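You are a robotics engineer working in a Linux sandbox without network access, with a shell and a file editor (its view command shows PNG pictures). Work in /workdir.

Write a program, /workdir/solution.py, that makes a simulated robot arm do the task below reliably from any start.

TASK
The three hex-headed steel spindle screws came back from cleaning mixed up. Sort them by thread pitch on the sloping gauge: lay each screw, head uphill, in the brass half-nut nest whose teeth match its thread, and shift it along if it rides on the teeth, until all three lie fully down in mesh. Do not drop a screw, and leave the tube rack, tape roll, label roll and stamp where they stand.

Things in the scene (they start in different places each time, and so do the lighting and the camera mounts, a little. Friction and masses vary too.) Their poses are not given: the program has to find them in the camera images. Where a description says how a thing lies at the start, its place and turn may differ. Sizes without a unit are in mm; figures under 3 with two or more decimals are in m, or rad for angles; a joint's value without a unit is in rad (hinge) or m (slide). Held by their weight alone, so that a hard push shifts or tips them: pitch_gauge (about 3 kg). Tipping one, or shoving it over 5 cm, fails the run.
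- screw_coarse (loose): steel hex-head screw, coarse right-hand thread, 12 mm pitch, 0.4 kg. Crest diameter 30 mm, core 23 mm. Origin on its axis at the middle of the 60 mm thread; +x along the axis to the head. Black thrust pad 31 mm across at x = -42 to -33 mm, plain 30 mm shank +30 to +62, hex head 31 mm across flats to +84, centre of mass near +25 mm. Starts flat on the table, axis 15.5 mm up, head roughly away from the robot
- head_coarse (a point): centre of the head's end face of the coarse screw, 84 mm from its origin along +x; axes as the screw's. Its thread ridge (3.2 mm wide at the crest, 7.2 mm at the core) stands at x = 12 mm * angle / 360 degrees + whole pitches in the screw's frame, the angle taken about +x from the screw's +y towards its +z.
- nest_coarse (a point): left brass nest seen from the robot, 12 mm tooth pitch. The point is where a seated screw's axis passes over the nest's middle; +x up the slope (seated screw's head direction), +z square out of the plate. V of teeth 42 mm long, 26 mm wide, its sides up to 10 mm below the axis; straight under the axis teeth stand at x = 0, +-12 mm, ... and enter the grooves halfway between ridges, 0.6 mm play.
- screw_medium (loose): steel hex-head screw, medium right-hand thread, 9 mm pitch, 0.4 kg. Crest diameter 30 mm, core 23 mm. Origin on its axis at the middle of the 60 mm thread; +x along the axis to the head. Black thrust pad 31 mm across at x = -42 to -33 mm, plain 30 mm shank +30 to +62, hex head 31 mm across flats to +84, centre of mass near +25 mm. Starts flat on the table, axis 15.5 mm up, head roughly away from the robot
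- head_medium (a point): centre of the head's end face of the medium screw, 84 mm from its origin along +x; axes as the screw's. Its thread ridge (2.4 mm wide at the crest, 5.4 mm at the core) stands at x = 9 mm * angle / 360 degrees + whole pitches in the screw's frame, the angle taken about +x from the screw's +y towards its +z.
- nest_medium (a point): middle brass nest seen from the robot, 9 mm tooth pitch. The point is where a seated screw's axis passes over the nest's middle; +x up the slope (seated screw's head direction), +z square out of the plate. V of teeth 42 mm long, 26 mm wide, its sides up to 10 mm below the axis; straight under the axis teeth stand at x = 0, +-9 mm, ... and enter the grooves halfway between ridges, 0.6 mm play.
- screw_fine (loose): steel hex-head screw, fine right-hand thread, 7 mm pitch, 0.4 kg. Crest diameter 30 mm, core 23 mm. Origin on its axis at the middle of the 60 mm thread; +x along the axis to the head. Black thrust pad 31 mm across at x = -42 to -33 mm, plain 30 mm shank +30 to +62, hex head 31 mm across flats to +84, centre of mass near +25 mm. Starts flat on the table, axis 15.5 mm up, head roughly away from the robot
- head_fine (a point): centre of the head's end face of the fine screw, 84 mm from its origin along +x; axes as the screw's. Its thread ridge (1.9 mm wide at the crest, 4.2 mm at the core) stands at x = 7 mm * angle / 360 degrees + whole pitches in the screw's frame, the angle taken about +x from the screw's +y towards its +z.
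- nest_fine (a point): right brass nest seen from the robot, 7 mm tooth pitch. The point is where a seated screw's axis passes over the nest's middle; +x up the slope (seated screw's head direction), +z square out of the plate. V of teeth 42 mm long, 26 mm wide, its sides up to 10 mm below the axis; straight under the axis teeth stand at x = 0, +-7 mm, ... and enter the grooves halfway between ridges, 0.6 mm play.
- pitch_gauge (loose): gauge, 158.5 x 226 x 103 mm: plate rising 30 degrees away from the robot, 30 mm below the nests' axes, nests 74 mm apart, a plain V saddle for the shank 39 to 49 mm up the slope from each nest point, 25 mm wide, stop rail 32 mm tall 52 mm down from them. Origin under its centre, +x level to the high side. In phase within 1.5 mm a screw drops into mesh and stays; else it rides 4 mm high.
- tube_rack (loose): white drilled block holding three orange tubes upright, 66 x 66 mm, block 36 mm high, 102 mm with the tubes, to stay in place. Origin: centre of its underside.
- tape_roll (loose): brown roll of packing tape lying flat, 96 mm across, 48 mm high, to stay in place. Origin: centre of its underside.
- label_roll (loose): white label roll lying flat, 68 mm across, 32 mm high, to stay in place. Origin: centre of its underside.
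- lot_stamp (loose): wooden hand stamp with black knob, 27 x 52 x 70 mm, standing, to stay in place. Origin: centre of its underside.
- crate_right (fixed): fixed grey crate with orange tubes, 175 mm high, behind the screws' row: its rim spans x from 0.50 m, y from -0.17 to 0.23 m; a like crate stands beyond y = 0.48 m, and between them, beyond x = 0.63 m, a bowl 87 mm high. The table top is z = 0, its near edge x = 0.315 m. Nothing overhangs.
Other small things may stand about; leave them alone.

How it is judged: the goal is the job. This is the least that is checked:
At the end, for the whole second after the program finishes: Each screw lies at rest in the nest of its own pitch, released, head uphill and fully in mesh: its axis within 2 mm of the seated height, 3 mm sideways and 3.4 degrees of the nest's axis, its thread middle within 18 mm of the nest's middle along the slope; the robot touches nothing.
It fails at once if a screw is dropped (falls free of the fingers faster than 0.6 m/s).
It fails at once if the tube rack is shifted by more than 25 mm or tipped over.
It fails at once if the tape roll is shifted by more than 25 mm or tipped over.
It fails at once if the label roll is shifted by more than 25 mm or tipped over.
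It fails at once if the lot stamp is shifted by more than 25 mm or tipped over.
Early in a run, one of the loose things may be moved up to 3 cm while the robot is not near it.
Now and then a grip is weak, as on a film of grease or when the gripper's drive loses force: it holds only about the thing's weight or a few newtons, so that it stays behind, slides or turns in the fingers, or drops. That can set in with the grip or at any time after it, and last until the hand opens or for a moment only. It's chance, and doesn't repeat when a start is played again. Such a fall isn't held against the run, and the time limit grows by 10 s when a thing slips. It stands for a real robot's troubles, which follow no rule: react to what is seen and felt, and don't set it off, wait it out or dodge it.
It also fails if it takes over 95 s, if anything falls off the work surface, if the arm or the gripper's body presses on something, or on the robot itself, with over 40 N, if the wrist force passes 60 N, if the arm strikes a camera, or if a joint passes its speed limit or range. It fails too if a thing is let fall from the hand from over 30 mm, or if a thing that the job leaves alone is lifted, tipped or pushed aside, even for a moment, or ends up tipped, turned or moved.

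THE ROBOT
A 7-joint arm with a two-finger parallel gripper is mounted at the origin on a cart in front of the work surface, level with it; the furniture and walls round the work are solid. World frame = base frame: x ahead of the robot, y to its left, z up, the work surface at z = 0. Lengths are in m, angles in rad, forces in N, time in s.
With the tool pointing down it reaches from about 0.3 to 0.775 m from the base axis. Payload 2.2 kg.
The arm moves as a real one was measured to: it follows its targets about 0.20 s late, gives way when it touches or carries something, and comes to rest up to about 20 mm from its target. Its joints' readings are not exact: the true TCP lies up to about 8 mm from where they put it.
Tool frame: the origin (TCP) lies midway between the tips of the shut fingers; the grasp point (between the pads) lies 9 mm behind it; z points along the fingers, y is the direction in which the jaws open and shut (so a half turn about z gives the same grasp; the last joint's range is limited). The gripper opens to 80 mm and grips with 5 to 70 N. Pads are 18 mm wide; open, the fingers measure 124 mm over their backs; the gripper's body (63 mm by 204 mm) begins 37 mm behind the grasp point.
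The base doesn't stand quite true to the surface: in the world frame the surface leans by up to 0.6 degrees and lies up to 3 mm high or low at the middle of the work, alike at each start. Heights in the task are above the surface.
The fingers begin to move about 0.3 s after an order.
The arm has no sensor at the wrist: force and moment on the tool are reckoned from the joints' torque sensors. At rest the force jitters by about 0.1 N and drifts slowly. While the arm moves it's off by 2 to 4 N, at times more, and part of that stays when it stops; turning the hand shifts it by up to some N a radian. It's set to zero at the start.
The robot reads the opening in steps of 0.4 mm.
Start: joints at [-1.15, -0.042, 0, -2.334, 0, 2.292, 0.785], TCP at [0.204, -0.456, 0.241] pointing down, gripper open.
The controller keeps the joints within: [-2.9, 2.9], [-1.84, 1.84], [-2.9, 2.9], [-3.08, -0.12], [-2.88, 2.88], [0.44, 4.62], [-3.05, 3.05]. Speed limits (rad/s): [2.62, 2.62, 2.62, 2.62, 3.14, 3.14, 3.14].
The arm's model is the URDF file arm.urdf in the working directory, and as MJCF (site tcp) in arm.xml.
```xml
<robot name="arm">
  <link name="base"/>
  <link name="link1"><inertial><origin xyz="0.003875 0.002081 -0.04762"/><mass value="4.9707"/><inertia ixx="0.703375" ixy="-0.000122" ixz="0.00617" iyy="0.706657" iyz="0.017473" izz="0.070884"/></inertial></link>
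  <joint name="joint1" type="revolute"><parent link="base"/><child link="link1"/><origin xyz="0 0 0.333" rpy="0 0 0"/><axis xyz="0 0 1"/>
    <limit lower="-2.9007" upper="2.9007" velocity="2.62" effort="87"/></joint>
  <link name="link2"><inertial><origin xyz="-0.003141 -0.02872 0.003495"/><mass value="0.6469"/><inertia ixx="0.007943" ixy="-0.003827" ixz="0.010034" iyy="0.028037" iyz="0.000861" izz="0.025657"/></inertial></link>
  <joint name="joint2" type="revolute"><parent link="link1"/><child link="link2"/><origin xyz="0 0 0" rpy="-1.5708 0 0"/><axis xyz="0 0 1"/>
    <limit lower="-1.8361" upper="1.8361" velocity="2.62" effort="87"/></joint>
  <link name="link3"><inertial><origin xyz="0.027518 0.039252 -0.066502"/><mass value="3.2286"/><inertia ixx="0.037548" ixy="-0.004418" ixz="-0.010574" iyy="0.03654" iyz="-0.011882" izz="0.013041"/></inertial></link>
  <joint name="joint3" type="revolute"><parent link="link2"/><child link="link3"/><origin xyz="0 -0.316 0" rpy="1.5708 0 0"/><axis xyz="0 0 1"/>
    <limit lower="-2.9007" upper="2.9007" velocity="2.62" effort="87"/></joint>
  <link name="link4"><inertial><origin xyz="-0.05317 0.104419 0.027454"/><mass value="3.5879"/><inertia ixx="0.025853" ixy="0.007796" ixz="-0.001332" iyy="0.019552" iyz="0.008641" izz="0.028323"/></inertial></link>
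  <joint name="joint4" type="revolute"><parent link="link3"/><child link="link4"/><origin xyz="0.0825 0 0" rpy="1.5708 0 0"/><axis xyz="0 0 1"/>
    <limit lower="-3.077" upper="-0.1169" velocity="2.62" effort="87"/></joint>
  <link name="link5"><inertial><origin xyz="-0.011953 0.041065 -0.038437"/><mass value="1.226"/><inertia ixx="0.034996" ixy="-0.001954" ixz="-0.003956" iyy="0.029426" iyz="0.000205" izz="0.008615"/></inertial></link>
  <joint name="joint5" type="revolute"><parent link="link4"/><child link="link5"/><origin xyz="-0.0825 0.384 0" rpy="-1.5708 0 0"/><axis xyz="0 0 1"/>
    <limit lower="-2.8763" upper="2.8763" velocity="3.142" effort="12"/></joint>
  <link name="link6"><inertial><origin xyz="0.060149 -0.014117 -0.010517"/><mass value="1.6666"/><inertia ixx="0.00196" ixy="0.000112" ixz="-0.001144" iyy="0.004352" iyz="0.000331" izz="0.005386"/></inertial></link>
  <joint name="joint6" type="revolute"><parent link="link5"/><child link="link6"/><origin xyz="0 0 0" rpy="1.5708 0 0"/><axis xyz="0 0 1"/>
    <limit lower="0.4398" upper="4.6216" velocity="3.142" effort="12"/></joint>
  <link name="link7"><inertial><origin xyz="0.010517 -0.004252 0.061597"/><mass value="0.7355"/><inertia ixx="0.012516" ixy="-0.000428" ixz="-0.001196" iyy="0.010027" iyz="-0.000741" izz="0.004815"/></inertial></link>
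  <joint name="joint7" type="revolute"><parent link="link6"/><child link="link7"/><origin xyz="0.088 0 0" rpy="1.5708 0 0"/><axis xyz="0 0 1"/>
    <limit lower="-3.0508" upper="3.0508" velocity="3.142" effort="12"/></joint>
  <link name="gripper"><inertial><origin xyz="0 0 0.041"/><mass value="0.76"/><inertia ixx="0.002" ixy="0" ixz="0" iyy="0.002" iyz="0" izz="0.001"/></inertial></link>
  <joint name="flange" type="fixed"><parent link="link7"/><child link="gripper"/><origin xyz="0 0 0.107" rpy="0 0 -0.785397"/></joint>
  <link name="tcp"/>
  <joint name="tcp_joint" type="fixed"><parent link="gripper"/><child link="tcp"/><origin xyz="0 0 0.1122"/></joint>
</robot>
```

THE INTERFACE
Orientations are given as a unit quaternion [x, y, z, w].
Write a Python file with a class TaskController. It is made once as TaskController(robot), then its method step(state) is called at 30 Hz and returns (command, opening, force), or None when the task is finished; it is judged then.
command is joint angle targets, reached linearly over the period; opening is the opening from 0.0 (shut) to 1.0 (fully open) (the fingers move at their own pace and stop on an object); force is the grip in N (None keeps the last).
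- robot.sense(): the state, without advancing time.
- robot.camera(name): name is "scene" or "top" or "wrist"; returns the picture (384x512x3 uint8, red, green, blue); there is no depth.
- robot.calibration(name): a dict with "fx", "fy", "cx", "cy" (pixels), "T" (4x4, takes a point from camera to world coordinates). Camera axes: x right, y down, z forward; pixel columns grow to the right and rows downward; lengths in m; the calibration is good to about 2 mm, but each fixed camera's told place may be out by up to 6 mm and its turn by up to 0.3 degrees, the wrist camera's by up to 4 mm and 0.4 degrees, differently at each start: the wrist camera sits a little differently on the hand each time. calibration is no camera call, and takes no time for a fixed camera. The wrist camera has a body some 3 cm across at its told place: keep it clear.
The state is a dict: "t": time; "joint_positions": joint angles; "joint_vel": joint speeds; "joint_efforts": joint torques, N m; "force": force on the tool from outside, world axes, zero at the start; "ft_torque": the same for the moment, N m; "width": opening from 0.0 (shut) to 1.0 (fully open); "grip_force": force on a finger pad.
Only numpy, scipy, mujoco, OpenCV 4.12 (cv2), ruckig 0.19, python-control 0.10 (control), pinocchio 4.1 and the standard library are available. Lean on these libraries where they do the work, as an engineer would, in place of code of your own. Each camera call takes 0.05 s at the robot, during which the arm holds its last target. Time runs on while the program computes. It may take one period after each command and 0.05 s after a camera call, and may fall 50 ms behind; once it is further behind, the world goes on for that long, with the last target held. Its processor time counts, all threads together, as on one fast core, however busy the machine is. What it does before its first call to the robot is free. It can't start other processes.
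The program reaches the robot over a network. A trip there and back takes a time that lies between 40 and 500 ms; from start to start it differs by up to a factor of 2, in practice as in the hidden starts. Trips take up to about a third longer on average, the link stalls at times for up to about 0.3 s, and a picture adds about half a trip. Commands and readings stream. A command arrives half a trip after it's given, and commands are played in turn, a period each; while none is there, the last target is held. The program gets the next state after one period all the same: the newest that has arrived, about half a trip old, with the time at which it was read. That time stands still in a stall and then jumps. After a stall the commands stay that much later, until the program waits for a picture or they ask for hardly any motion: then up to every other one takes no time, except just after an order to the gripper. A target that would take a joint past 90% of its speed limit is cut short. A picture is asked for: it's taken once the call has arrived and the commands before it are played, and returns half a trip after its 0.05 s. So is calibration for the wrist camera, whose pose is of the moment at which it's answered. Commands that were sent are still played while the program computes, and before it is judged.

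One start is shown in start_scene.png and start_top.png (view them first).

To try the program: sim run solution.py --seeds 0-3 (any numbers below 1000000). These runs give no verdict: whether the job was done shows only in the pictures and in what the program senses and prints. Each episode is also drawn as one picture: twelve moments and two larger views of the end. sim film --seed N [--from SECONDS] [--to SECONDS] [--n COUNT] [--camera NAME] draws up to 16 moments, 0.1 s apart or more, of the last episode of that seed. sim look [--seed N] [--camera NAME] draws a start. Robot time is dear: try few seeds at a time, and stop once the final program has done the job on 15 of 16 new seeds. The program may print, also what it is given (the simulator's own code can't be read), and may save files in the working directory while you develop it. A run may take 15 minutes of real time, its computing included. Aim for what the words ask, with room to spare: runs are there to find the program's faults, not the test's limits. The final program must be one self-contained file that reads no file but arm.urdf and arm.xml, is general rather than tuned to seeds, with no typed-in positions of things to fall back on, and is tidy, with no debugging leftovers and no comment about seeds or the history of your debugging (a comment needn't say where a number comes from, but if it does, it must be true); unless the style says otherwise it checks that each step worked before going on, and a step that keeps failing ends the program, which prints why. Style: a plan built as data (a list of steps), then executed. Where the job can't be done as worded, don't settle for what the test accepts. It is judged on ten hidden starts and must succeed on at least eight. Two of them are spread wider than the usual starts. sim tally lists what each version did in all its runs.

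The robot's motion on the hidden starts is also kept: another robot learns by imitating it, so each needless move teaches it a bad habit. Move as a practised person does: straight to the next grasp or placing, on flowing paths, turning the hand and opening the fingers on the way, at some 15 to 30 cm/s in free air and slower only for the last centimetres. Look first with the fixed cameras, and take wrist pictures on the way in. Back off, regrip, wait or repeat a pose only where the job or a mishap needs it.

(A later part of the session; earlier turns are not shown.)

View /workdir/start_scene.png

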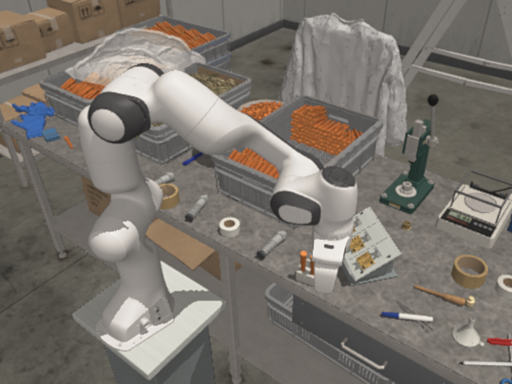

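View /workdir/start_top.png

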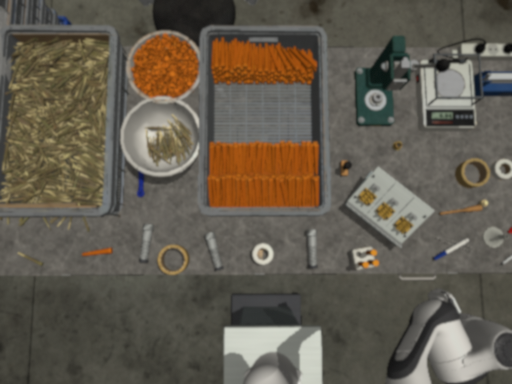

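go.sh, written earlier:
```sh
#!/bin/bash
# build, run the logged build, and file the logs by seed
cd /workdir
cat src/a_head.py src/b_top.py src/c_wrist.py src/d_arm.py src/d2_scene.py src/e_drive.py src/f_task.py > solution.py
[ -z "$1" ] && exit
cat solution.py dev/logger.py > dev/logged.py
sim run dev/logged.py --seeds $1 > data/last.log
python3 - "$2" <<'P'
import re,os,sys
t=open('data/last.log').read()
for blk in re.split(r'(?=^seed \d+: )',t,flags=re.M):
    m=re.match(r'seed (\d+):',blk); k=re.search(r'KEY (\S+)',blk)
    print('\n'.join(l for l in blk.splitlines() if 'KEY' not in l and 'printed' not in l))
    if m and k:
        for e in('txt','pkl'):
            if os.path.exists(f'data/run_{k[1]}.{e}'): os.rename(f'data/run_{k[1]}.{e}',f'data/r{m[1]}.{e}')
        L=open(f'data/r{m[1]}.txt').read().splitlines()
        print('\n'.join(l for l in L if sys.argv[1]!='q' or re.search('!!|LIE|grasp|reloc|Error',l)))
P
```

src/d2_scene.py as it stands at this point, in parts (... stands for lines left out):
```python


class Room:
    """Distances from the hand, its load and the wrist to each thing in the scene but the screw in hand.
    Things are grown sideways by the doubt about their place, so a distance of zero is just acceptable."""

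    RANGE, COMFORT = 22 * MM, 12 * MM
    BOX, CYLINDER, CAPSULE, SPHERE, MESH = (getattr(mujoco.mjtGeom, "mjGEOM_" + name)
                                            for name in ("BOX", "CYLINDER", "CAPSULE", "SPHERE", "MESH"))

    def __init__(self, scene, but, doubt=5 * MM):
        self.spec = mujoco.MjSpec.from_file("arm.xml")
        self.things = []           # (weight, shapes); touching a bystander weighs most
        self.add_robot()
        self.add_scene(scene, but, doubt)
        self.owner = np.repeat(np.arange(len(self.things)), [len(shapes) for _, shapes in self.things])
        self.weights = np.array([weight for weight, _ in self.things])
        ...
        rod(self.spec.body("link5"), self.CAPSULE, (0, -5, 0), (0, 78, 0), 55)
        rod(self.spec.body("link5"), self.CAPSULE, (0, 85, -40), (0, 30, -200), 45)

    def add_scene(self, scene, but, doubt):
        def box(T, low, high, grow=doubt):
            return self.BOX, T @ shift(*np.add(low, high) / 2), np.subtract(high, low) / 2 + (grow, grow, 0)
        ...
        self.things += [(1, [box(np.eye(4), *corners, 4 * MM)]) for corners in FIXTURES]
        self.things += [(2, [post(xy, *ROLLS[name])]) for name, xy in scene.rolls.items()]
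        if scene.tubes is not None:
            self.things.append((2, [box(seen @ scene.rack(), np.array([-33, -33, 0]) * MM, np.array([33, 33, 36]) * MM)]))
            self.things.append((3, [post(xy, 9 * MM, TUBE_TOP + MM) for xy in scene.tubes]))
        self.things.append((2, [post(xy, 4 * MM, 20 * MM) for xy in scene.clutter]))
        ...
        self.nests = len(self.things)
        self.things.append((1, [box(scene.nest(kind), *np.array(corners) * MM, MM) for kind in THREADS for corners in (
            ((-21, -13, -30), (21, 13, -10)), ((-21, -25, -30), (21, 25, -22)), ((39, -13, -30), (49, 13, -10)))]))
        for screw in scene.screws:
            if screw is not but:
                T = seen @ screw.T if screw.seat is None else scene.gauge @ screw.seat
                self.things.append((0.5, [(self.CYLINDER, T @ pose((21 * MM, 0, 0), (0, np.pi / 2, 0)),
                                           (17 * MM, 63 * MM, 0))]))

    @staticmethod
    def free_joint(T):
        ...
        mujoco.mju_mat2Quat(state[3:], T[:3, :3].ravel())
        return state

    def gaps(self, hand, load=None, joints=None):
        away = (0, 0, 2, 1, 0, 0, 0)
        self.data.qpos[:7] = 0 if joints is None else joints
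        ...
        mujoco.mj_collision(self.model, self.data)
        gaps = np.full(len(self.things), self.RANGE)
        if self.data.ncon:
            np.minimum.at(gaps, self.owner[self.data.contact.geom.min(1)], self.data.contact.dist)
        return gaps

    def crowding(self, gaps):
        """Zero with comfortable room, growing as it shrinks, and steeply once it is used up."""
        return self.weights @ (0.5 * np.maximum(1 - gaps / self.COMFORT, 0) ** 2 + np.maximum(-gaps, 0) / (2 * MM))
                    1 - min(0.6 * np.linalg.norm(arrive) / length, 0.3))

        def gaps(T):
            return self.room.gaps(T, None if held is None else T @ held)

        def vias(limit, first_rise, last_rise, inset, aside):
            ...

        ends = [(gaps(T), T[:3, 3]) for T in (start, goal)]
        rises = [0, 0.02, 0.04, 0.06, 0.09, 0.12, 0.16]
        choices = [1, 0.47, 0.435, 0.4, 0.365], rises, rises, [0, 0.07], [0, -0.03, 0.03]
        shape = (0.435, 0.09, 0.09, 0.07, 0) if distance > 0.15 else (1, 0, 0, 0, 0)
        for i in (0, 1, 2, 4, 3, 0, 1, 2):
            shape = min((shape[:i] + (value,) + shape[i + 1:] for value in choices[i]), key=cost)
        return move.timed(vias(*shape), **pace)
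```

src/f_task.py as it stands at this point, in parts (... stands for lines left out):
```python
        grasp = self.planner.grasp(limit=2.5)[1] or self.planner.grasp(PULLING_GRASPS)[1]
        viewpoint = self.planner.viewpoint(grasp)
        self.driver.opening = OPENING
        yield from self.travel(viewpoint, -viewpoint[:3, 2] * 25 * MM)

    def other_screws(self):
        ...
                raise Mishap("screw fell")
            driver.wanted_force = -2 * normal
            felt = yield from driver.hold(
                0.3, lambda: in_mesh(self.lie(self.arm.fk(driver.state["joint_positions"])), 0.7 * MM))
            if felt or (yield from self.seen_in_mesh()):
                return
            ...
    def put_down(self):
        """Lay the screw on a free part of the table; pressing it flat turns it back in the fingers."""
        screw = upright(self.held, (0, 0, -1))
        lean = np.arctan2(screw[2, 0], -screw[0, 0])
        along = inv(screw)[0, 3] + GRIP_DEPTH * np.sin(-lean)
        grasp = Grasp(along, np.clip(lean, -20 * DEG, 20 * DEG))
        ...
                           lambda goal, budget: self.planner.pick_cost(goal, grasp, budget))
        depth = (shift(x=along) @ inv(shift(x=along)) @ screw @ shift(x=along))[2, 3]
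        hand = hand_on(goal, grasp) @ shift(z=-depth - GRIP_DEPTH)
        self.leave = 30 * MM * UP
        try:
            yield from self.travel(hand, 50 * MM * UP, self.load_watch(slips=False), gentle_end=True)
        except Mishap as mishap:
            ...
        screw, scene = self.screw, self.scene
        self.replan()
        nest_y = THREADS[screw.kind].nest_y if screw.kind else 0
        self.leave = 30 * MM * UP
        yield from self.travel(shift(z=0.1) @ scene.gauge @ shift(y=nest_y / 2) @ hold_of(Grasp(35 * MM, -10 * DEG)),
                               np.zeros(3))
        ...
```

```bash
cd /workdir && python3 - <<'E'
p='src/d2_scene.py'; s=open(p).read()
s=s.replace('''        for screw in scene.screws:
            if screw is not but:
                T = seen @ screw.T if screw.seat is None else scene.gauge @ screw.seat
                self.things.append((0.5, [(self.CYLINDER, T @ pose((21 * MM, 0, 0), (0, np.pi / 2, 0)),
                                           (17 * MM, 63 * MM, 0))]))
''','''        others = [seen @ screw.T for screw in scene.loose() if screw is not target]
        for T in others + [scene.gauge @ seat for seat in scene.seats()] + [target.T]:
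            self.things.append((0.5, [(self.CYLINDER, T @ pose((21 * MM, 0, 0), (0, np.pi / 2, 0)),
                                       (17 * MM, 63 * MM, 0))]))
''')
s=s.replace("def __init__(self, scene, but, doubt=5 * MM)","def __init__(self, scene, target, doubt=5 * MM)").replace("self.add_scene(scene, but, doubt)","self.add_scene(scene, target, doubt)").replace("def add_scene(self, scene, but, doubt)","def add_scene(self, scene, target, doubt)")
s=s.replace('''to each thing in the scene but the screw in hand.
''','''to each thing in the scene; the target screw comes last.
''')
s=s.replace("def gaps(self, hand, load=None, joints=None):","def gaps(self, hand, load=None, joints=None, mind_target=False):")
s=s.replace('''self.data.contact.dist)
        return gaps''','''self.data.contact.dist)
        if not mind_target:
            gaps[-1] = self.RANGE
        return gaps''')
s=s.replace("return self.room.gaps(T, None if held is None else T @ held)","return self.room.gaps(T, mind_target=True) if held is None else self.room.gaps(T, T @ held)")
s=s.replace('''        choices = [1, 0.47, 0.435, 0.4, 0.365], rises, rises, [0, 0.07], [0, -0.03, 0.03]
        shape = (0.435, 0.09, 0.09, 0.07, 0) if distance > 0.15 else (1, 0, 0, 0, 0)
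''','''        far = np.linalg.norm((b - a)[:2]) > 0.12
        choices = [1, 0.47, 0.435, 0.4, 0.365], rises, rises, [0, 0.07], [0, -0.03, 0.03] if far else [0]
        shape = (0.435, 0.09, 0.09, 0.07, 0) if far else (1, 0, 0, 0, 0)
''')
s=s.replace('''            self.things.append((2, [box(seen @ scene.rack(), np.array([-33, -33, 0]) * MM, np.array([33, 33, 36]) * MM)]))''','''            self.things.append((2, [box(seen @ scene.rack(), *np.array([[-33, -33, 0], [33, 33, 36]]) * MM)]))''')
open(p,'w').write(s)
p='src/f_task.py'; s=open(p).read()
s=s.replace('''        yield from self.travel(viewpoint, -viewpoint[:3, 2] * 25 * MM)''','''        distance = np.linalg.norm((viewpoint - self.driver.tool())[:2, 3])
        yield from self.travel(viewpoint, -viewpoint[:3, 2] * 25 * MM * smoothstep(distance / 0.2))''')
s=s.replace("driver.state[\"joint_positions\"])), 0.7 * MM))","driver.state[\"joint_positions\"])), 2 * MM))")
a=s.index("        lean = np.arctan2(screw[2, 0]"); b=s.index("        self.leave = 30 * MM * UP\n        try:")
s=s[:a]+'''        pads = np.array([0, 0, -GRIP_DEPTH])
        along = apply(inv(screw), pads)[0]
        slid = np.maximum(apply(screw, np.array([along, 0, 0])) - pads, (-1, -1, -4 * MM))
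        grasp = Grasp(along, np.clip(np.arctan2(screw[2, 0], -screw[0, 0]), -20 * DEG, 20 * DEG))
        self.replan()
        here = self.driver.tool() @ screw
        _, goal = cheapest(self.planner.free_places(lying(here[0, 3], max(here[1, 3], -0.1), 0), 0.3),
                           lambda goal, budget: self.planner.pick_cost(goal, grasp, budget))
        hand = hand_on(goal, grasp) @ shift(*-slid)
'''+s[b:]
open(p,'w').write(s)
E
dev/go.sh 1-4
```

```text

seed 1: ran (70.7 s, 5.08 s of it while the program computed)
  peaks (forces smoothed over 0.04 s; joint_speed as a share of its limit): {'wrist_N': 9.13, 'joint_speed': 0.6}
  0.0 survey w 79.8 F 0 
  0.2 approach w 79.8 F 0 
  4.3 identify w 50.1 F 0 
     find d [  9.  -10.3   0.8   0.   -0.9   0.1] cpu 0.05
     fit_thread 12 sup 0.73 thr 0.30 roll -143 cpu 0.01
     fit_thread 9 sup 0.75 thr 0.37 roll 77 cpu 0.01
     fit_thread 7 sup 0.90 thr 0.70 roll -47 cpu 0.01
  4.5 make_room w 50.1 F 0 
  4.5 grasp w 50.1 F 0 ((27, 10, 6, 0), 'fine', array([403.2, 196.7]))
     fit_held 7 sup 0.82 thr 0.80 d [ 1.5  0.3 -2.5 -0.9 -0.9  1.9] cpu 0.02
  6.3 carry w 28.5 F 68 
 10.5 seat w 28.5 F 68 
     fit_held 7 sup 0.89 thr 0.79 d [ 0.2 -0.3 -0.7 -0.6 -0.5  0.1] cpu 0.01
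     gauge [  9.  -11.1  -4.5  -0.4  -0.1   0.9] cpu 0.02
     LIE felt fine False [ 4.7 -0.1  0.7] ang [-0.   0.1] phase err 0.5
     fit_held 7 sup 0.86 thr 0.84 d [-0.1  0.2  0.3 -0.6 -0.4 -0.1] cpu 0.01
     gauge [-0.7  0.7  0.2 -0.1 -0.1 -0.1] cpu 0.01
     LIE seen fine True [ 5.6 -0.7 -0.2] ang [0.3 0.3] phase err 1.4
 12.1 release w 28.5 F 68 
     LIE felt fine True [ 5.4 -0.8 -0.3] ang [0.4 0.3] phase err 1.1
     fit_thread 7 sup 0.78 thr 0.86 roll -54 cpu 0.01
     fit_thread 7 sup 0.79 thr 0.86 roll -54 cpu 0.01
     fit_held 7 sup 0.79 thr 0.86 d [ 2.5  0.6 -0.4  0.7  0.8  0.1] cpu 0.08
     gauge [ 0.  -0.   0.1  0.1  0.1  0.3] cpu 0.01
     LIE seen fine False [ 2.8 -0.2  0.1] ang [-0.1 -0.3] phase err -1.5
!! 12.8 s, step release: rose on release
 13.4 seat w 28.9 F 52 
     fit_thread 7 sup 0.76 thr 0.80 roll -4 cpu 0.01
     fit_thread 7 sup 0.58 thr 0.45 roll -55 cpu 0.01
     fit_held 7 sup 0.76 thr 0.80 d [ -1.3   1.7  -2.2 -46.9  -3.8   7.9] cpu 0.08
     gauge [ 0.1  0.  -0.1 -0.1 -0.1 -0.3] cpu 0.02
     LIE felt fine False [ 3.8 -1.1  1. ] ang [0.  0.6] phase err -1.3
     fit_thread 7 sup 0.70 thr 0.86 roll -56 cpu 0.01
     fit_thread 7 sup 0.70 thr 0.86 roll -56 cpu 0.01
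     fit_held 7 sup 0.70 thr 0.86 d [ 2.2 -3.3 -0.4 48.9  5.  -8.9] cpu 0.09
     gauge [-0.2  0.2 -0.1  0.  -0.  -0. ] cpu 0.01
     LIE seen fine False [ 2.1 -1.2  1.4] ang [ 1.5 -2.6] phase err -2.1
 15.7 release w 28.5 F 68 
     LIE felt fine True [ 3.5 -0.1 -0.4] ang [ 0.  -0.2] phase err -0.7
     fit_held 7 sup 0.81 thr 0.77 d [-0.4  0.5 -0.3  1.2 -0.3 -0.3] cpu 0.01
     gauge [0.  0.  0.1 0.  0.  0.1] cpu 0.01
     LIE seen fine True [ 3.7 -0.1 -1. ] ang [-0.1  0.3] phase err -0.5
 16.4 approach w 49.7 F 0 
 18.9 identify w 50.1 F 0 
     find d [ 9.9 -4.8 -1.3 -0.   0.6  0.3] cpu 0.03
     fit_thread 12 sup 0.69 thr 0.34 roll 137 cpu 0.01
     fit_thread 9 sup 0.87 thr 0.71 roll 2 cpu 0.01
 19.1 make_room w 50.1 F 0 
 19.1 grasp w 50.1 F 0 ((39, 0, -6, 10), 'medium', array([ 400.6, -180. ]))
     fit_thread 9 sup 0.38 thr 0.08 roll 43 cpu 0.01
     fit_thread 9 sup 0.55 thr 0.65 roll 4 cpu 0.01
     fit_held 9 sup 0.56 thr 0.65 d [-16.4  -3.3  -4.3  -0.4  -3.7  11.1] cpu 0.10
 20.7 carry w 30.5 F 62 
 23.0 seat w 30.5 F 62 
     fit_held 9 sup 0.82 thr 0.87 d [18.   3.8  1.6 -3.3 -0.3 -2.1] cpu 0.03
     gauge [ 1.6 -1.   0.6 -0.1 -0.   0. ] cpu 0.02
 24.1 release w 30.5 F 62 
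     LIE felt medium True [-0.9  0.1 -1.1] ang [-0.   0.1] phase err 1.1
     fit_thread 9 sup 0.73 thr 0.69 roll 54 cpu 0.01
     fit_thread 9 sup 0.73 thr 0.69 roll 54 cpu 0.01
     fit_held 9 sup 0.73 thr 0.69 d [  2.3   3.2  -1.3 -42.9  -6.7  -2.6] cpu 0.08
     gauge [-0.4  0.5 -0.1 -0.1 -0.   0. ] cpu 0.01
     LIE seen medium False [-2.2 -0.4  0.2] ang [ 0.1 -0.1] phase err -1.3
!! 24.7 s, step release: rose on release
 25.4 seat w 30.5 F 63 
     fit_thread 9 sup 0.55 thr 0.50 roll 94 cpu 0.01
     fit_thread 9 sup 0.59 thr 0.49 roll 56 cpu 0.01
     fit_held 9 sup 0.67 thr 0.66 d [ 0.3 -0.2 -0.4 -1.8  0.3 -0.6] cpu 0.08
     gauge [-0.1 -0.1 -0.   0.1 -0.  -0. ] cpu 0.02
     LIE felt medium False [-1.6 -0.3  0.6] ang [ 0.  -0.2] phase err -0.8
     fit_thread 9 sup 0.62 thr 0.62 roll 57 cpu 0.01
     fit_thread 9 sup 0.62 thr 0.62 roll 57 cpu 0.01
     fit_held 9 sup 0.67 thr 0.67 d [-0.1  0.  -0.3 -1.1 -0.5 -0. ] cpu 0.08
     gauge [ 0.   0.1 -0.1  0.1 -0.   0. ] cpu 0.01
     LIE seen medium False [-1.6 -0.4  0.8] ang [-0.   0.1] phase err -0.8
     LIE felt medium False [-1.9 -0.5  1. ] ang [ 0.  -0.2] phase err -1.1
     fit_thread 9 sup 0.62 thr 0.52 roll 61 cpu 0.01
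     fit_thread 9 sup 0.62 thr 0.52 roll 61 cpu 0.01
     fit_held 9 sup 0.68 thr 0.67 d [-0.  -0.   0.   0.2 -0.2  0. ] cpu 0.08
     gauge [-0.  -0.  -0.1  0.   0.   0. ] cpu 0.00
     LIE seen medium False [-1.9 -0.4  0.8] ang [0. 0.] phase err -1.1
     LIE felt medium False [-0.7 -0.5  1. ] ang [-0.  -0.2] phase err 0.1
     fit_thread 9 sup 0.66 thr 0.66 roll 57 cpu 0.01
     fit_thread 9 sup 0.66 thr 0.66 roll 57 cpu 0.01
     fit_held 9 sup 0.66 thr 0.66 d [-0.  -0.1 -0.2  0.2 -0.2  0. ] cpu 0.08
     gauge [ 0. -0.  0. -0. -0. -0.] cpu 0.00
     LIE seen medium False [-0.7 -0.5  1. ] ang [ 0. -0.] phase err 0.1
     LIE felt medium False [-2.  -0.4  0.9] ang [0.  0.1] phase err -1.2
     fit_thread 9 sup 0.55 thr 0.48 roll 97 cpu 0.01
     fit_thread 9 sup 0.55 thr 0.48 roll 97 cpu 0.01
     fit_held 9 sup 0.67 thr 0.67 d [ 0.   0.1  0.2 -0.3  0.1 -0. ] cpu 0.08
     gauge [-0.1  0.1 -0.   0.  -0.   0. ] cpu 0.01
     LIE seen medium False [-2.  -0.4  0.8] ang [ 0.  -0.1] phase err -1.2
!! 30.3 s, step seat: not in mesh
 30.3 carry w 30.5 F 63 
 31.5 seat w 30.5 F 63 
     fit_thread 9 sup 0.55 thr 0.50 roll 57 cpu 0.01
     fit_thread 9 sup 0.35 thr 0.26 roll 23 cpu 0.01
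     fit_held 9 sup 0.56 thr 0.52 d [-0.2  0.3  0.9 -0.5 -0.7 -0.4] cpu 0.08
     gauge [ 0.3 -1.2  0.  -0.2  0.   0. ] cpu 0.02
 32.5 release w 30.5 F 63 
     LIE felt medium False [-0.   0.1  0. ] ang [0.  0.1] phase err 0.7
     fit_thread 9 sup 0.45 thr 0.38 roll 58 cpu 0.01
     fit_thread 9 sup 0.44 thr 0.43 roll 96 cpu 0.01
     fit_held 9 sup 0.45 thr 0.38 d [ 2.7  1.1 -0.8 -2.   4.7 -2.9] cpu 0.10
     gauge [-0.1  0.8  0.1 -0.1  0.  -0. ] cpu 0.01
     LIE seen medium True [ 0.8 -1.3 -0.1] ang [0.  0.2] phase err 1.6
!! 33.2 s, step release: rose on release
 33.9 seat w 30.5 F 63 
     fit_thread 9 sup 0.62 thr 0.64 roll 62 cpu 0.01
     fit_thread 9 sup 0.52 thr 0.48 roll 92 cpu 0.01
     fit_held 9 sup 0.63 thr 0.64 d [ 2.9  0.3 -1.5 -2.4  0.2 -0.2] cpu 0.10
     gauge [-0.1  0.1  0.1  0.1 -0.  -0. ] cpu 0.02
     LIE felt medium False [-1.3 -0.4  1. ] ang [ 0.1 -0.1] phase err -0.6
     fit_thread 9 sup 0.62 thr 0.64 roll 62 cpu 0.01
     fit_thread 9 sup 0.63 thr 0.64 roll 61 cpu 0.01
     fit_held 9 sup 0.63 thr 0.64 d [ 0.   0.1  0.  -1.3  0.1 -0.1] cpu 0.09
     gauge [ 0.   0.1 -0.   0.1 -0.   0. ] cpu 0.01
     LIE seen medium False [-1.3 -0.5  1.2] ang [ 0.1 -0.4] phase err -0.6
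     LIE felt medium False [-1.4 -0.4  1. ] ang [ 0.1 -0.1] phase err -0.7
     fit_thread 9 sup 0.64 thr 0.65 roll 61 cpu 0.01
     fit_thread 9 sup 0.58 thr 0.64 roll 58 cpu 0.01
     fit_held 9 sup 0.65 thr 0.65 d [ 0.1  0.   0.2 -0.   0.3 -0. ] cpu 0.10
     gauge [-0.1  0.1 -0.   0.  -0.1  0. ] cpu 0.00
     LIE seen medium False [-1.4 -0.5  1.1] ang [ 0.1 -0.5] phase err -0.7
     LIE felt medium False [-0.5 -0.5  1. ] ang [ 0.1 -0.4] phase err 0.2
     fit_thread 9 sup 0.68 thr 0.67 roll 60 cpu 0.01
     fit_thread 9 sup 0.68 thr 0.67 roll 60 cpu 0.01
     fit_held 9 sup 0.68 thr 0.67 d [ 0.  -0.   0.2  1.   0.3  0. ] cpu 0.09
     gauge [ 0.  0. -0. -0. -0. -0.] cpu 0.01
     LIE seen medium False [-0.6 -0.5  0.9] ang [ 0.1 -0.5] phase err 0.2
     LIE felt medium False [-1.9 -0.3  0.5] ang [0.1 0. ] phase err -1.2
     fit_thread 9 sup 0.67 thr 0.69 roll 58 cpu 0.01
     fit_thread 9 sup 0.68 thr 0.69 roll 58 cpu 0.01
     fit_held 9 sup 0.68 thr 0.68 d [ 0.1 -0.1 -0.   0.6  0.3  0.1] cpu 0.10
     gauge [-0.1  0.1  0.   0.  -0.   0. ] cpu 0.01
     LIE seen medium False [-1.9 -0.4  0.7] ang [ 0.  -0.2] phase err -1.2
!! 38.9 s, step seat: not in mesh
 38.9 carry w 30.1 F 63 
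 40.0 seat w 30.5 F 63 
     fit_thread 9 sup 0.43 thr 0.41 roll 63 cpu 0.01
     fit_thread 9 sup 0.27 thr 0.29 roll -103 cpu 0.01
     fit_held 9 sup 0.43 thr 0.41 d [-0.1  1.   2.8 -4.5  1.3 -1.2] cpu 0.08
!! 40.3 s, step seat: screw askew
 40.3 put_down w 30.5 F 63 
 43.2 let_go w 30.1 F 63 
 43.8 approach w 42.0 F 0 
 44.5 identify w 50.1 F 0 
     find d [ 2.5  7.   0.1 -0.  -0.6 -8.6] cpu 0.02
     fit_thread 12 sup 0.73 thr 0.27 roll 118 cpu 0.01
     fit_thread 9 sup 0.94 thr 0.74 roll -1 cpu 0.01
 44.6 make_room w 50.1 F 0 
 44.6 grasp w 50.1 F 0 ((27, 0, 0, 0), 'medium', array([392.4, -93. ]))
     fit_held 9 sup 0.89 thr 0.75 d [ 1.5  0.2 -0.6  4.1 -0.3  0.5] cpu 0.03
 46.2 carry w 28.5 F 68 
 48.9 seat w 28.5 F 68 
     fit_held 9 sup 0.89 thr 0.89 d [ 0.1 -0.1 -0.2  0.4 -0.3  0.1] cpu 0.01
     gauge [ 0.7 -1.3  0.4  0.1 -0.1  0. ] cpu 0.02
 49.8 release w 28.5 F 68 
     LIE felt medium True [-1.1  0.3 -1.3] ang [-0.   0.2] phase err 1.3
     fit_held 9 sup 0.89 thr 0.89 d [3.1 1.  0.6 3.1 0.  0.1] cpu 0.03
     gauge [-0.3  1.  -0.  -0.1  0.1 -0.1] cpu 0.01
     LIE seen medium True [-2.9  0.1 -1.7] ang [0.1 0.4] phase err -0.5
 50.5 approach w 49.7 F 0 
 54.3 identify w 50.1 F 0 
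     find d [ -4.  -26.1   3.1  -0.    0.1   1.2] cpu 0.02
     fit_thread 12 sup 0.68 thr 0.39 roll 57 cpu 0.01
 54.5 make_room w 50.1 F 0 
     reloc ((-35, 22, -6, 0), array([510. , 369.9]), -22, 0.012) cpu 0.44
 58.9 let_go w 29.3 F 68 
!! 59.4 s, step make_room: screw moved
 59.4 approach w 44.3 F 0 
 60.9 identify w 50.1 F 0 
     find d [ 7.  -0.7 -0.   0.  -1.2  1.2] cpu 0.02
     fit_thread 12 sup 0.94 thr 0.74 roll -15 cpu 0.01
 61.1 make_room w 50.1 F 0 
 61.1 grasp w 50.1 F 0 ((27, 0, 0, 0), 'coarse', array([516.2, 366.6]))
     fit_held 12 sup 0.95 thr 0.72 d [ 1.7  0.2 -0.5 -0.7  0.1 -0.2] cpu 0.02
 62.6 carry w 28.5 F 68 
 66.9 seat w 28.5 F 68 
     fit_held 12 sup 0.88 thr 0.80 d [ 0.2  0.1 -0.4 -0.4 -0.3 -0.2] cpu 0.00
     gauge [ 1.9  0.1 -0.   0.1 -0.1 -0.1] cpu 0.02
 67.8 release w 28.5 F 68 
     LIE felt coarse True [-2.7  0.2 -0.5] ang [0.1 0.1] phase err 0.8
     fit_held 12 sup 0.93 thr 0.85 d [ 2.3  1.1  0.6 -1.3 -0.2 -0.1] cpu 0.02
     gauge [-0.6  0.5 -0.2 -0.2  0.1 -0.4] cpu 0.01
     LIE seen coarse True [-4.5  0.3 -0.6] ang [0.6 0.5] phase err -1.1
 68.5 withdraw w 49.7 F 0 
!! All three screws lie in mesh.
seed 2: ran (44.59 s, 1.72 s of it while the program computed)
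  peaks (forces smoothed over 0.04 s; joint_speed as a share of its limit): {'wrist_N': 6.52, 'joint_speed': 0.53}
  0.0 survey w 79.8 F 0 
  0.2 approach w 79.8 F 0 
  3.9 identify w 50.1 F 0 
     find d [ 5.  -3.3 -1.3 -0.  -0.5 -1.1] cpu 0.04
     fit_thread 12 sup 0.83 thr 0.70 roll -32 cpu 0.01
     fit_thread 9 sup 0.69 thr 0.26 roll 166 cpu 0.01
     fit_thread 7 sup 0.69 thr 0.26 roll 96 cpu 0.01
  4.0 make_room w 50.1 F 0 
  4.0 grasp w 50.1 F 0 ((27, 0, 0, 0), 'coarse', array([396.6, 170.2]))
     fit_thread 12 sup 0.73 thr 0.56 roll -29 cpu 0.01
     fit_thread 12 sup 0.74 thr 0.57 roll -28 cpu 0.01
     fit_held 12 sup 0.74 thr 0.56 d [ 2.1  0.9 -1.  -2.2  0.  -0.1] cpu 0.10
  5.6 carry w 28.5 F 68 
  9.0 seat w 28.5 F 68 
     fit_thread 12 sup 0.84 thr 0.76 roll -15 cpu 0.01
     fit_held 12 sup 0.84 thr 0.76 d [ 0.3 -0.2 -1.1 -8.9 -0.7  0.1] cpu 0.03
     gauge [ 3.3 -3.8 -0.1  0.8 -0.6  0.3] cpu 0.02
 10.0 release w 28.5 F 68 
     LIE felt coarse True [-2.5  0.6 -1.8] ang [-0.   0.2] phase err 1.2
     fit_held 12 sup 0.82 thr 0.86 d [ 2.8  0.2  0.4 -2.5 -0.2 -0.1] cpu 0.02
     gauge [-0.7  0.2 -0.3  0.1 -0.   0.1] cpu 0.00
     LIE seen coarse True [-3.7  0.5 -2. ] ang [-0.1  0.4] phase err -0.0
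 10.7 approach w 49.7 F 0 
 14.3 identify w 50.1 F 0 
     find d [ 3.4 -4.2 -1.6 -0.  -0.7 -1.6] cpu 0.02
     fit_thread 9 sup 0.83 thr 0.43 roll 85 cpu 0.01
     fit_thread 7 sup 0.93 thr 0.72 roll -59 cpu 0.01
 14.5 make_room w 50.1 F 0 
 14.5 grasp w 50.1 F 0 ((27, 18, 0, -10), 'fine', array([458.3, 253.1]))
     fit_thread 7 sup 0.35 thr 0.43 roll -111 cpu 0.01
     fit_held 7 sup 0.84 thr 0.83 d [ 2.4 -0.9 -6.6 -0.2 -1.3 -8.6] cpu 0.10
 16.5 carry w 29.7 F 66 
 20.9 seat w 29.7 F 66 
     fit_held 7 sup 0.82 thr 0.87 d [-0.  -0.  -0.4 -0.8 -0.8  0.2] cpu 0.01
     gauge [-1.4  1.2  2.7  0.  -0.   0.2] cpu 0.02
     LIE felt fine False [ 5.4 -0.3  1. ] ang [-0.   0.2] phase err 1.3
     fit_held 7 sup 0.85 thr 0.78 d [-0.1 -0.1  0.2  0.9 -0.7 -0.3] cpu 0.01
     gauge [-0.9 -0.4  0.1  0.2  0.   0.3] cpu 0.01
     LIE seen fine False [5.8 0.1 0.6] ang [-0.4  0.9] phase err 1.8
     LIE felt fine False [ 5.6 -0.2  0.9] ang [-0.   0.3] phase err 1.5
     fit_held 7 sup 0.85 thr 0.78 d [-0.   0.  -0.1 -0.4 -0.2  0.1] cpu 0.01
     gauge [-0.1 -0.1  0.   0.1  0.   0.1] cpu 0.01
     LIE seen fine False [ 5.6 -0.1  0.9] ang [-0.1  0.6] phase err 1.5
     LIE felt fine False [ 6.8 -0.2  1.2] ang [-0.   0.2] phase err 2.7
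     fit_held 7 sup 0.85 thr 0.78 d [-0.  -0.2 -0.   1.1  0.2 -0.2] cpu 0.01
     gauge [ 0.1 -0.1  0.1 -0.   0.  -0.1] cpu 0.00
     LIE seen fine False [ 6.8 -0.1  1.3] ang [-0.  -0.2] phase err 2.7
     LIE felt fine False [ 5.  -0.1  1.1] ang [-0.   0.4] phase err 0.9
     fit_held 7 sup 0.84 thr 0.80 d [-0.  -0.   0.   0.7 -0.1 -0.3] cpu 0.01
     gauge [-0.1  0.1  0.   0.   0.   0.1] cpu 0.01
     LIE seen fine False [ 4.9 -0.1  1. ] ang [-0.   0.5] phase err 0.8
!! 25.8 s, step seat: not in mesh
 25.8 carry w 29.7 F 66 
 26.7 seat w 29.7 F 66 
     fit_held 7 sup 0.82 thr 0.90 d [ 0.1  0.1 -0.2 -0.4  0.5  0.1] cpu 0.01
     gauge [ 0.8  0.4 -0.8 -0.4 -0.  -0.5] cpu 0.02
     LIE felt fine False [ 5.2 -0.1  1.4] ang [0.  0.4] phase err 1.1
     fit_held 7 sup 0.86 thr 0.78 d [-0.  -0.   0.3 -0.1 -0.6  0.1] cpu 0.01
     gauge [-0.7 -0.4  0.7  0.3  0.   0.4] cpu 0.01
     LIE seen fine False [5.3 0.2 0.5] ang [-0.5  1. ] phase err 1.3
     LIE felt fine False [ 5.8 -0.2  0.9] ang [-0.   0.5] phase err 1.7
     fit_held 7 sup 0.85 thr 0.77 d [-0.  -0.   0.   0.1 -0.2 -0. ] cpu 0.01
     gauge [-0.  -0.1  0.   0.1 -0.   0.1] cpu 0.01
     LIE seen fine False [ 5.6 -0.1  0.9] ang [-0.1  0.6] phase err 1.6
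     LIE felt fine False [ 6.8 -0.2  1.2] ang [-0.   0.2] phase err 2.7
     fit_held 7 sup 0.84 thr 0.78 d [-0.  -0.1 -0.1  0.8  0.3 -0.1] cpu 0.01
     gauge [-0.  -0.   0.  -0.   0.  -0.1] cpu 0.01
     LIE seen fine False [ 6.8 -0.1  1.4] ang [-0.  -0.2] phase err 2.8
     LIE felt fine False [ 5.  -0.1  1.1] ang [-0.   0.4] phase err 0.9
     fit_held 7 sup 0.88 thr 0.80 d [-0.  -0.1 -0.   0.6 -0.2 -0.2] cpu 0.00
     gauge [ 0.1  0.1  0.   0.   0.  -0. ] cpu 0.01
     LIE seen fine False [ 4.9 -0.2  1.1] ang [0.1 0.5] phase err 0.9
!! 31.6 s, step seat: not in mesh
 31.6 carry w 29.7 F 66 
 32.5 seat w 29.7 F 66 
     fit_held 7 sup 0.86 thr 0.87 d [ 0.1  0.2 -0.2 -1.   0.7  0.2] cpu 0.01
     gauge [ 0.9  0.4 -0.7 -0.4 -0.  -0.4] cpu 0.02
     LIE felt fine False [ 4.7 -0.2  1.3] ang [0.  0.5] phase err 0.7
     fit_held 7 sup 0.84 thr 0.78 d [-0.  -0.1  0.4  0.9 -0.7 -0.2] cpu 0.01
     gauge [-0.7 -0.3  0.6  0.3  0.1  0.3] cpu 0.01
     LIE seen fine False [5.1 0.2 0.3] ang [-0.4  1.1] phase err 1.0
     LIE felt fine False [ 5.9 -0.1  0.8] ang [0.  0.5] phase err 1.8
     fit_held 7 sup 0.82 thr 0.77 d [ 0.  -0.  -0.   0.1 -0.1 -0. ] cpu 0.01
     gauge [-0.3 -0.1 -0.   0.1 -0.   0.2] cpu 0.01
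     LIE seen fine False [ 5.8 -0.1  0.8] ang [-0.2  0.6] phase err 1.7
     LIE felt fine False [ 6.9 -0.2  1.2] ang [-0.   0.2] phase err 2.8
     fit_held 7 sup 0.85 thr 0.77 d [-0.  -0.1 -0.1  0.9  0.2 -0.2] cpu 0.01
     gauge [ 0.  -0.1  0.1 -0.   0.  -0.1] cpu 0.00
     LIE seen fine False [ 6.9 -0.1  1.3] ang [ 0.  -0.1] phase err 2.9
     LIE felt fine False [ 5.  -0.   1.1] ang [-0.   0.4] phase err 1.0
     fit_held 7 sup 0.85 thr 0.79 d [-0.   0.  -0.1 -0.3  0.   0. ] cpu 0.01
     gauge [ 0.   0.1  0.   0.1 -0.   0. ] cpu 0.01
     LIE seen fine False [ 5.  -0.1  1.2] ang [0.  0.4] phase err 0.9
!! 37.5 s, step seat: not in mesh
 37.5 carry w 29.7 F 66 
 38.4 seat w 29.7 F 66 
     fit_held 7 sup 0.86 thr 0.88 d [ 0.1  0.1 -0.1 -0.5  0.6  0.1] cpu 0.01
     gauge [ 0.7  0.4 -0.7 -0.3 -0.1 -0.3] cpu 0.02
     LIE felt fine False [ 5.2 -0.2  1.4] ang [0.  0.4] phase err 1.1
     fit_held 7 sup 0.86 thr 0.78 d [-0.  -0.1  0.3  0.9 -0.8 -0.2] cpu 0.00
     gauge [-0.8 -0.3  0.6  0.3  0.   0.5] cpu 0.00
     LIE seen fine False [5.4 0.1 0.4] ang [-0.5  1.1] phase err 1.4
     LIE felt fine False [ 5.8 -0.3  0.8] ang [-0.   0.5] phase err 1.8
     fit_held 7 sup 0.82 thr 0.77 d [-0.  -0.1 -0.   0.3 -0.2 -0.1] cpu 0.01
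     gauge [ 0.2 -0.1 -0.   0.1 -0.  -0.1] cpu 0.01
     LIE seen fine False [ 5.6 -0.2  0.8] ang [0.  0.6] phase err 1.6
     LIE felt fine False [ 6.8 -0.2  1.2] ang [-0.   0.2] phase err 2.8
     fit_held 7 sup 0.86 thr 0.78 d [-0.  -0.1 -0.1  1.1  0.2 -0.3] cpu 0.01
     gauge [-0.  -0.1  0.  -0.  -0.  -0. ] cpu 0.00
     LIE seen fine False [ 6.8 -0.1  1.4] ang [-0.  -0.2] phase err 2.8
     LIE felt fine False [ 5.  -0.1  1.1] ang [-0.   0.4] phase err 1.0
     fit_held 7 sup 0.88 thr 0.79 d [-0.  -0.1 -0.1  0.7 -0.2 -0.2] cpu 0.01
     gauge NONE cpu 0.01
     LIE seen fine False [ 4.9 -0.1  1.1] ang [-0.   0.5] phase err 0.9
!! 43.2 s, step seat: not in mesh
!! Giving up at step seat: not in mesh.
seed 3: ran (48.97 s, 2.76 s of it while the program computed)
  peaks (forces smoothed over 0.04 s; joint_speed as a share of its limit): {'wrist_N': 6.7, 'joint_speed': 0.53}
  0.0 survey w 79.8 F 0 
  0.2 approach w 79.8 F 0 
  4.8 identify w 50.1 F 0 
     find d [ 8.8 -3.   3.4 -0.  -1.5 -2.5] cpu 0.04
     fit_thread 12 sup 0.78 thr 0.38 roll 159 cpu 0.01
     fit_thread 9 sup 0.82 thr 0.45 roll 85 cpu 0.01
     fit_thread 7 sup 0.96 thr 0.81 roll -49 cpu 0.01
  5.0 make_room w 50.1 F 0 
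  5.0 grasp w 50.1 F 0 ((17, 0, 0, 0), 'fine', array([402. , 458.6]))
     fit_held 7 sup 0.86 thr 0.69 d [ 1.2  0.3 -0.4  2.9 -0.   0.1] cpu 0.01
  6.6 carry w 28.5 F 22 
!! 7.1 s, step carry: screw slipped
  7.1 check_hold w 28.9 F 12 
     fit_held 7 sup 0.85 thr 0.71 d [ 1.5 -0.1  0.9  1.7  0.2  0.3] cpu 0.02
  7.5 carry w 28.9 F 12 
!! 8.6 s, step carry: screw slipped
  8.6 check_hold w 0.4 F 0 
!! 9.0 s, step check_hold: screw fell
  9.0 let_go w 0.4 F 0 
  9.0 find_screw w 0.4 F 0 
 11.7 approach w 50.1 F 0 
 14.1 identify w 50.1 F 0 
     find d [ 7.4 -2.3  3.5  0.  -1.6  0.7] cpu 0.02
     fit_thread 12 sup 0.77 thr 0.36 roll 160 cpu 0.01
     fit_thread 9 sup 0.80 thr 0.43 roll 78 cpu 0.01
     fit_thread 7 sup 0.96 thr 0.79 roll -49 cpu 0.01
     find d [-7.9  1.8  4.8 -0.   0.2  1. ] cpu 0.02
     fit_thread 12 sup 0.55 thr 0.60 roll -37 cpu 0.01
     fit_thread 9 sup 0.62 thr 0.71 roll 89 cpu 0.01
     fit_thread 7 sup 0.64 thr 0.76 roll 165 cpu 0.01
 14.2 make_room w 50.1 F 0 
 14.2 grasp w 50.1 F 0 ((17, 0, 0, 0), 'fine', array([403.7, 459.8]))
     fit_held 7 sup 0.87 thr 0.70 d [ 1.2  0.3 -0.4  2.7 -0.   0.1] cpu 0.01
 15.9 carry w 27.8 F 70 
 20.3 seat w 27.8 F 69 
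     fit_held 7 sup 0.82 thr 0.76 d [ 0.1 -0.1 -0.1  0.4  0.1  0.2] cpu 0.01
     gauge [ 1.7  1.4 -0.3 -1.1 -0.3  0.4] cpu 0.02
 21.3 release w 27.8 F 69 
     LIE felt fine True [ 5.3  0.2 -1.3] ang [-0.   0.1] phase err 1.1
     fit_held 7 sup 0.88 thr 0.79 d [ 1.2  0.9  0.5  1.7 -0.8  0.3] cpu 0.03
     gauge [-0.5  0.9  0.2  0.1  0.   0. ] cpu 0.00
     LIE seen fine True [ 4.8  0.2 -2.2] ang [-0.3  1. ] phase err 0.6
 22.0 approach w 49.7 F 0 
 25.4 identify w 50.1 F 0 
     find d [ 9.2  1.6  0.5 -0.  -1.1 -3.5] cpu 0.02
     fit_thread 12 sup 0.80 thr 0.45 roll 117 cpu 0.01
     fit_thread 9 sup 0.98 thr 0.85 roll -29 cpu 0.01
 25.6 make_room w 50.1 F 0 
 25.6 grasp w 50.1 F 0 ((27, 10, 6, 0), 'medium', array([413.9, 204.1]))
     fit_held 9 sup 0.85 thr 0.86 d [ 2.   0.3 -2.  -3.3 -0.4  2.4] cpu 0.03
 27.6 carry w 28.5 F 68 
!! 29.5 s, step carry: screw slipped
 29.5 check_hold w 28.5 F 68 
     fit_thread 9 sup 0.85 thr 0.56 roll -28 cpu 0.01
     fit_held 9 sup 0.85 thr 0.56 d [ 1.9  0.2  3.5 -4.2 -7.7 -1.3] cpu 0.03
 29.9 carry w 28.5 F 68 
 32.3 seat w 28.5 F 68 
     fit_held 9 sup 0.91 thr 0.84 d [ 0.1 -0.1  0.2 -1.5  0.1  0.1] cpu 0.01
     gauge [ 1.4  1.   1.1  0.3 -0.1 -0. ] cpu 0.02
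 33.3 release w 28.5 F 68 
     LIE felt medium True [-2.5  0.4 -0.8] ang [-0.   0.1] phase err 0.4
     fit_held 9 sup 0.95 thr 0.88 d [ 1.  -0.3  0.1 -2.7 -0.7  0.2] cpu 0.01
     gauge [-0.7  0.6 -0.2  0.2  0.  -0. ] cpu 0.00
     LIE seen medium True [-3.3 -0.  -1.5] ang [-0.1  0.8] phase err -0.4
 34.0 approach w 49.7 F 0 
 36.3 identify w 50.1 F 0 
     find d [ 4.5  4.9 -0.9  0.  -1.2  0.8] cpu 0.02
     fit_thread 12 sup 0.99 thr 0.88 roll -15 cpu 0.01
 36.5 make_room w 50.1 F 0 
 36.5 grasp w 50.1 F 0 ((17, 0, 6, -20), 'coarse', array([ 391.2, -151.8]))
     fit_thread 12 sup 0.11 thr 0.02 roll 46 cpu 0.01
     fit_thread 12 sup 0.07 thr 0.04 roll -164 cpu 0.01
     fit_held 12 sup 0.11 thr 0.02 d [  2.8  -1.4   0.7 -59.9   4.1  -0.6] cpu 0.09
!! 38.6 s, step grasp: no grip
 38.6 let_go w 31.2 F 64 
 39.2 approach w 42.0 F 0 
 40.3 identify w 50.1 F 0 
     find d [-0.9 -2.2 -0.2  0.   0.1 -2. ] cpu 0.02
     fit_thread 12 sup 0.98 thr 0.83 roll -18 cpu 0.01
 40.5 make_room w 50.1 F 0 
 40.5 grasp w 50.1 F 0 ((7, 0, 0, -10), 'coarse', array([ 389.1, -152.9]))
     fit_thread 12 sup 0.89 thr 0.86 roll -12 cpu 0.01
     fit_held 12 sup 0.89 thr 0.86 d [ 2.1  0.  -1.9 -6.2 -0.1 -8.8] cpu 0.04
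 42.5 carry w 28.1 F 82 
 45.2 seat w 28.1 F 81 
     fit_held 12 sup 0.91 thr 0.86 d [ 0.1  0.2 -0.  -0.9 -0.3 -0.2] cpu 0.01
     gauge [ 0.7 -1.6  2.2  0.1 -0.1  0.2] cpu 0.02
 46.2 release w 28.1 F 83 
     LIE felt coarse True [-2.5 -0.2 -1.1] ang [-0.1  0.1] phase err 0.5
     fit_held 12 sup 0.92 thr 0.89 d [ 1.5  0.2  1.9 -1.5 -1.1  0.5] cpu 0.02
     gauge [ 0.6  0.7 -1.2  0.1 -0.1  0.1] cpu 0.01
     LIE seen coarse True [-2.9  0.1 -1.8] ang [-0.9  1.4] phase err 0.1
 46.9 withdraw w 49.7 F 0 
!! All three screws lie in mesh.
seed 4: ran (35.18 s, 1.32 s of it while the program computed)
  peaks (forces smoothed over 0.04 s; joint_speed as a share of its limit): {'wrist_N': 8.97, 'joint_speed': 0.44}
seed 1 drawn, picture: /workdir/pics/film_31_1.png
seed 2 drawn, picture: /workdir/pics/film_31_2.png
seed 3 drawn, picture: /workdir/pics/film_31_3.png
seed 4 drawn, picture: /workdir/pics/film_31_4.png
4 run
  0.0 survey w 79.8 F 0 
  0.3 approach w 79.8 F 0 
  3.8 identify w 50.1 F 0 
     find d [11.7  1.8  0.8 -0.  -0.7 -1.4] cpu 0.04
     fit_thread 12 sup 0.76 thr 0.23 roll 167 cpu 0.01
     fit_thread 9 sup 0.74 thr 0.29 roll 84 cpu 0.01
     fit_thread 7 sup 0.89 thr 0.65 roll -46 cpu 0.01
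  4.2 make_room w 50.1 F 0 
  4.2 grasp w 50.1 F 0 ((27, 0, 0, 0), 'fine', array([394.7, 187.5]))
     fit_held 7 sup 0.81 thr 0.57 d [ 2.   0.5 -0.  -0.9  0.2 -0.1] cpu 0.02
  5.9 carry w 28.5 F 68 
  9.7 seat w 28.5 F 68 
     fit_held 7 sup 0.89 thr 0.78 d [ 0.4  0.1  1.3 -0.7 -3.3 -0.1] cpu 0.02
     gauge [12.4  1.  -5.7 -0.6 -0.6  1. ] cpu 0.02
 10.8 release w 28.5 F 68 
     LIE felt fine True [ 5.8  0.1 -2.8] ang [-0.   0.1] phase err 1.4
     fit_held 7 sup 0.89 thr 0.77 d [ 3.  -0.4  0.8 -0.4  0.3 -0.2] cpu 0.02
     gauge [-0.8 -0.2 -0.3 -0.  -0.1  0.1] cpu 0.00
     LIE seen fine True [ 4.4  0.1 -2.9] ang [ 0.1 -0.2] phase err -0.0
 11.6 approach w 49.7 F 0 
 15.8 identify w 50.1 F 0 
     find d [11.5 -3.6  2.6  0.  -1.2  0.1] cpu 0.02
     fit_thread 12 sup 0.94 thr 0.73 roll -15 cpu 0.01
     fit_thread 9 sup 0.74 thr 0.31 roll 157 cpu 0.01
 16.0 make_room w 50.1 F 0 
 16.0 grasp w 50.1 F 0 ((27, 0, -6, 0), 'coarse', array([387.6, 457.2]))
     fit_held 12 sup 0.87 thr 0.71 d [ 2.7  0.5 -0.6 -1.5  0.2  0. ] cpu 0.02
 17.6 carry w 28.5 F 68 
 22.0 seat w 28.5 F 68 
     fit_held 12 sup 0.95 thr 0.87 d [ 0.1 -0.1 -0.2 -2.9 -0.4  0. ] cpu 0.01
     gauge [ 2.4  0.7  0.6  0.4  0.1 -0.2] cpu 0.02
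 23.0 release w 28.5 F 68 
     LIE felt coarse True [-1.6  0.1 -0.3] ang [0.  0.2] phase err 1.1
     fit_held 12 sup 0.96 thr 0.84 d [ 2.8  0.3  0.5 -0.2 -0.3  0.1] cpu 0.02
     gauge [-0.6  0.  -0.4  0.2  0.1  0. ] cpu 0.01
     LIE seen coarse True [-3.7  0.4 -0.8] ang [-0.1  0.6] phase err -0.9
 23.8 approach w 49.7 F 0 
 26.0 identify w 50.1 F 0 
     find d [11.8  2.6 -1.5  0.  -1.3  1.5] cpu 0.02
     fit_thread 9 sup 0.89 thr 0.72 roll -28 cpu 0.01
 26.2 make_room w 50.1 F 0 
 26.2 grasp w 50.1 F 0 ((17, 10, 0, -10), 'medium', array([ 410.6, -165.4]))
     fit_thread 9 sup 0.45 thr 0.29 roll 132 cpu 0.01
     fit_held 9 sup 0.89 thr 0.72 d [ 2.5 -0.4 -0.8 -1.4  0.3 -8.4] cpu 0.07
 28.2 carry w 29.7 F 66 
 30.6 seat w 29.7 F 66 
     fit_thread 9 sup 0.68 thr 0.70 roll -66 cpu 0.01
     fit_thread 9 sup 0.81 thr 0.85 roll 15 cpu 0.01
     fit_held 9 sup 0.81 thr 0.85 d [  0.4   0.8  -2.8 -41.    5.6   7. ] cpu 0.11
     gauge [-0.2  0.6  1.3  0.2  0.   0.1] cpu 0.02
     LIE felt medium False [-2.1  0.7  1.4] ang [0.  0.1] phase err -0.2
     fit_held 9 sup 0.92 thr 0.81 d [-0.2 -0.8  1.7  2.3 -1.8  0.4] cpu 0.02
     gauge [-0.6  0.3 -0.2  0.1  0.1  0.1] cpu 0.00
     LIE seen medium True [-1.3  0.  -0.8] ang [-0.8  1.6] phase err 0.6
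 32.3 release w 29.7 F 66 
     LIE felt medium True [-1.3 -0.  -0.9] ang [-0.8  1.7] phase err 0.6
     fit_held 9 sup 0.90 thr 0.87 d [ 1.7  0.1  0.3 -0.6  0.2 -0.4] cpu 0.03
     gauge [ 0.2 -0.2  0.   0.2  0.1  0.2] cpu 0.01
     LIE seen medium True [-2.7  0.4 -1.4] ang [-0.5  1.6] phase err -0.8
 33.0 withdraw w 49.7 F 0 
!! All three screws lie in mesh.
```

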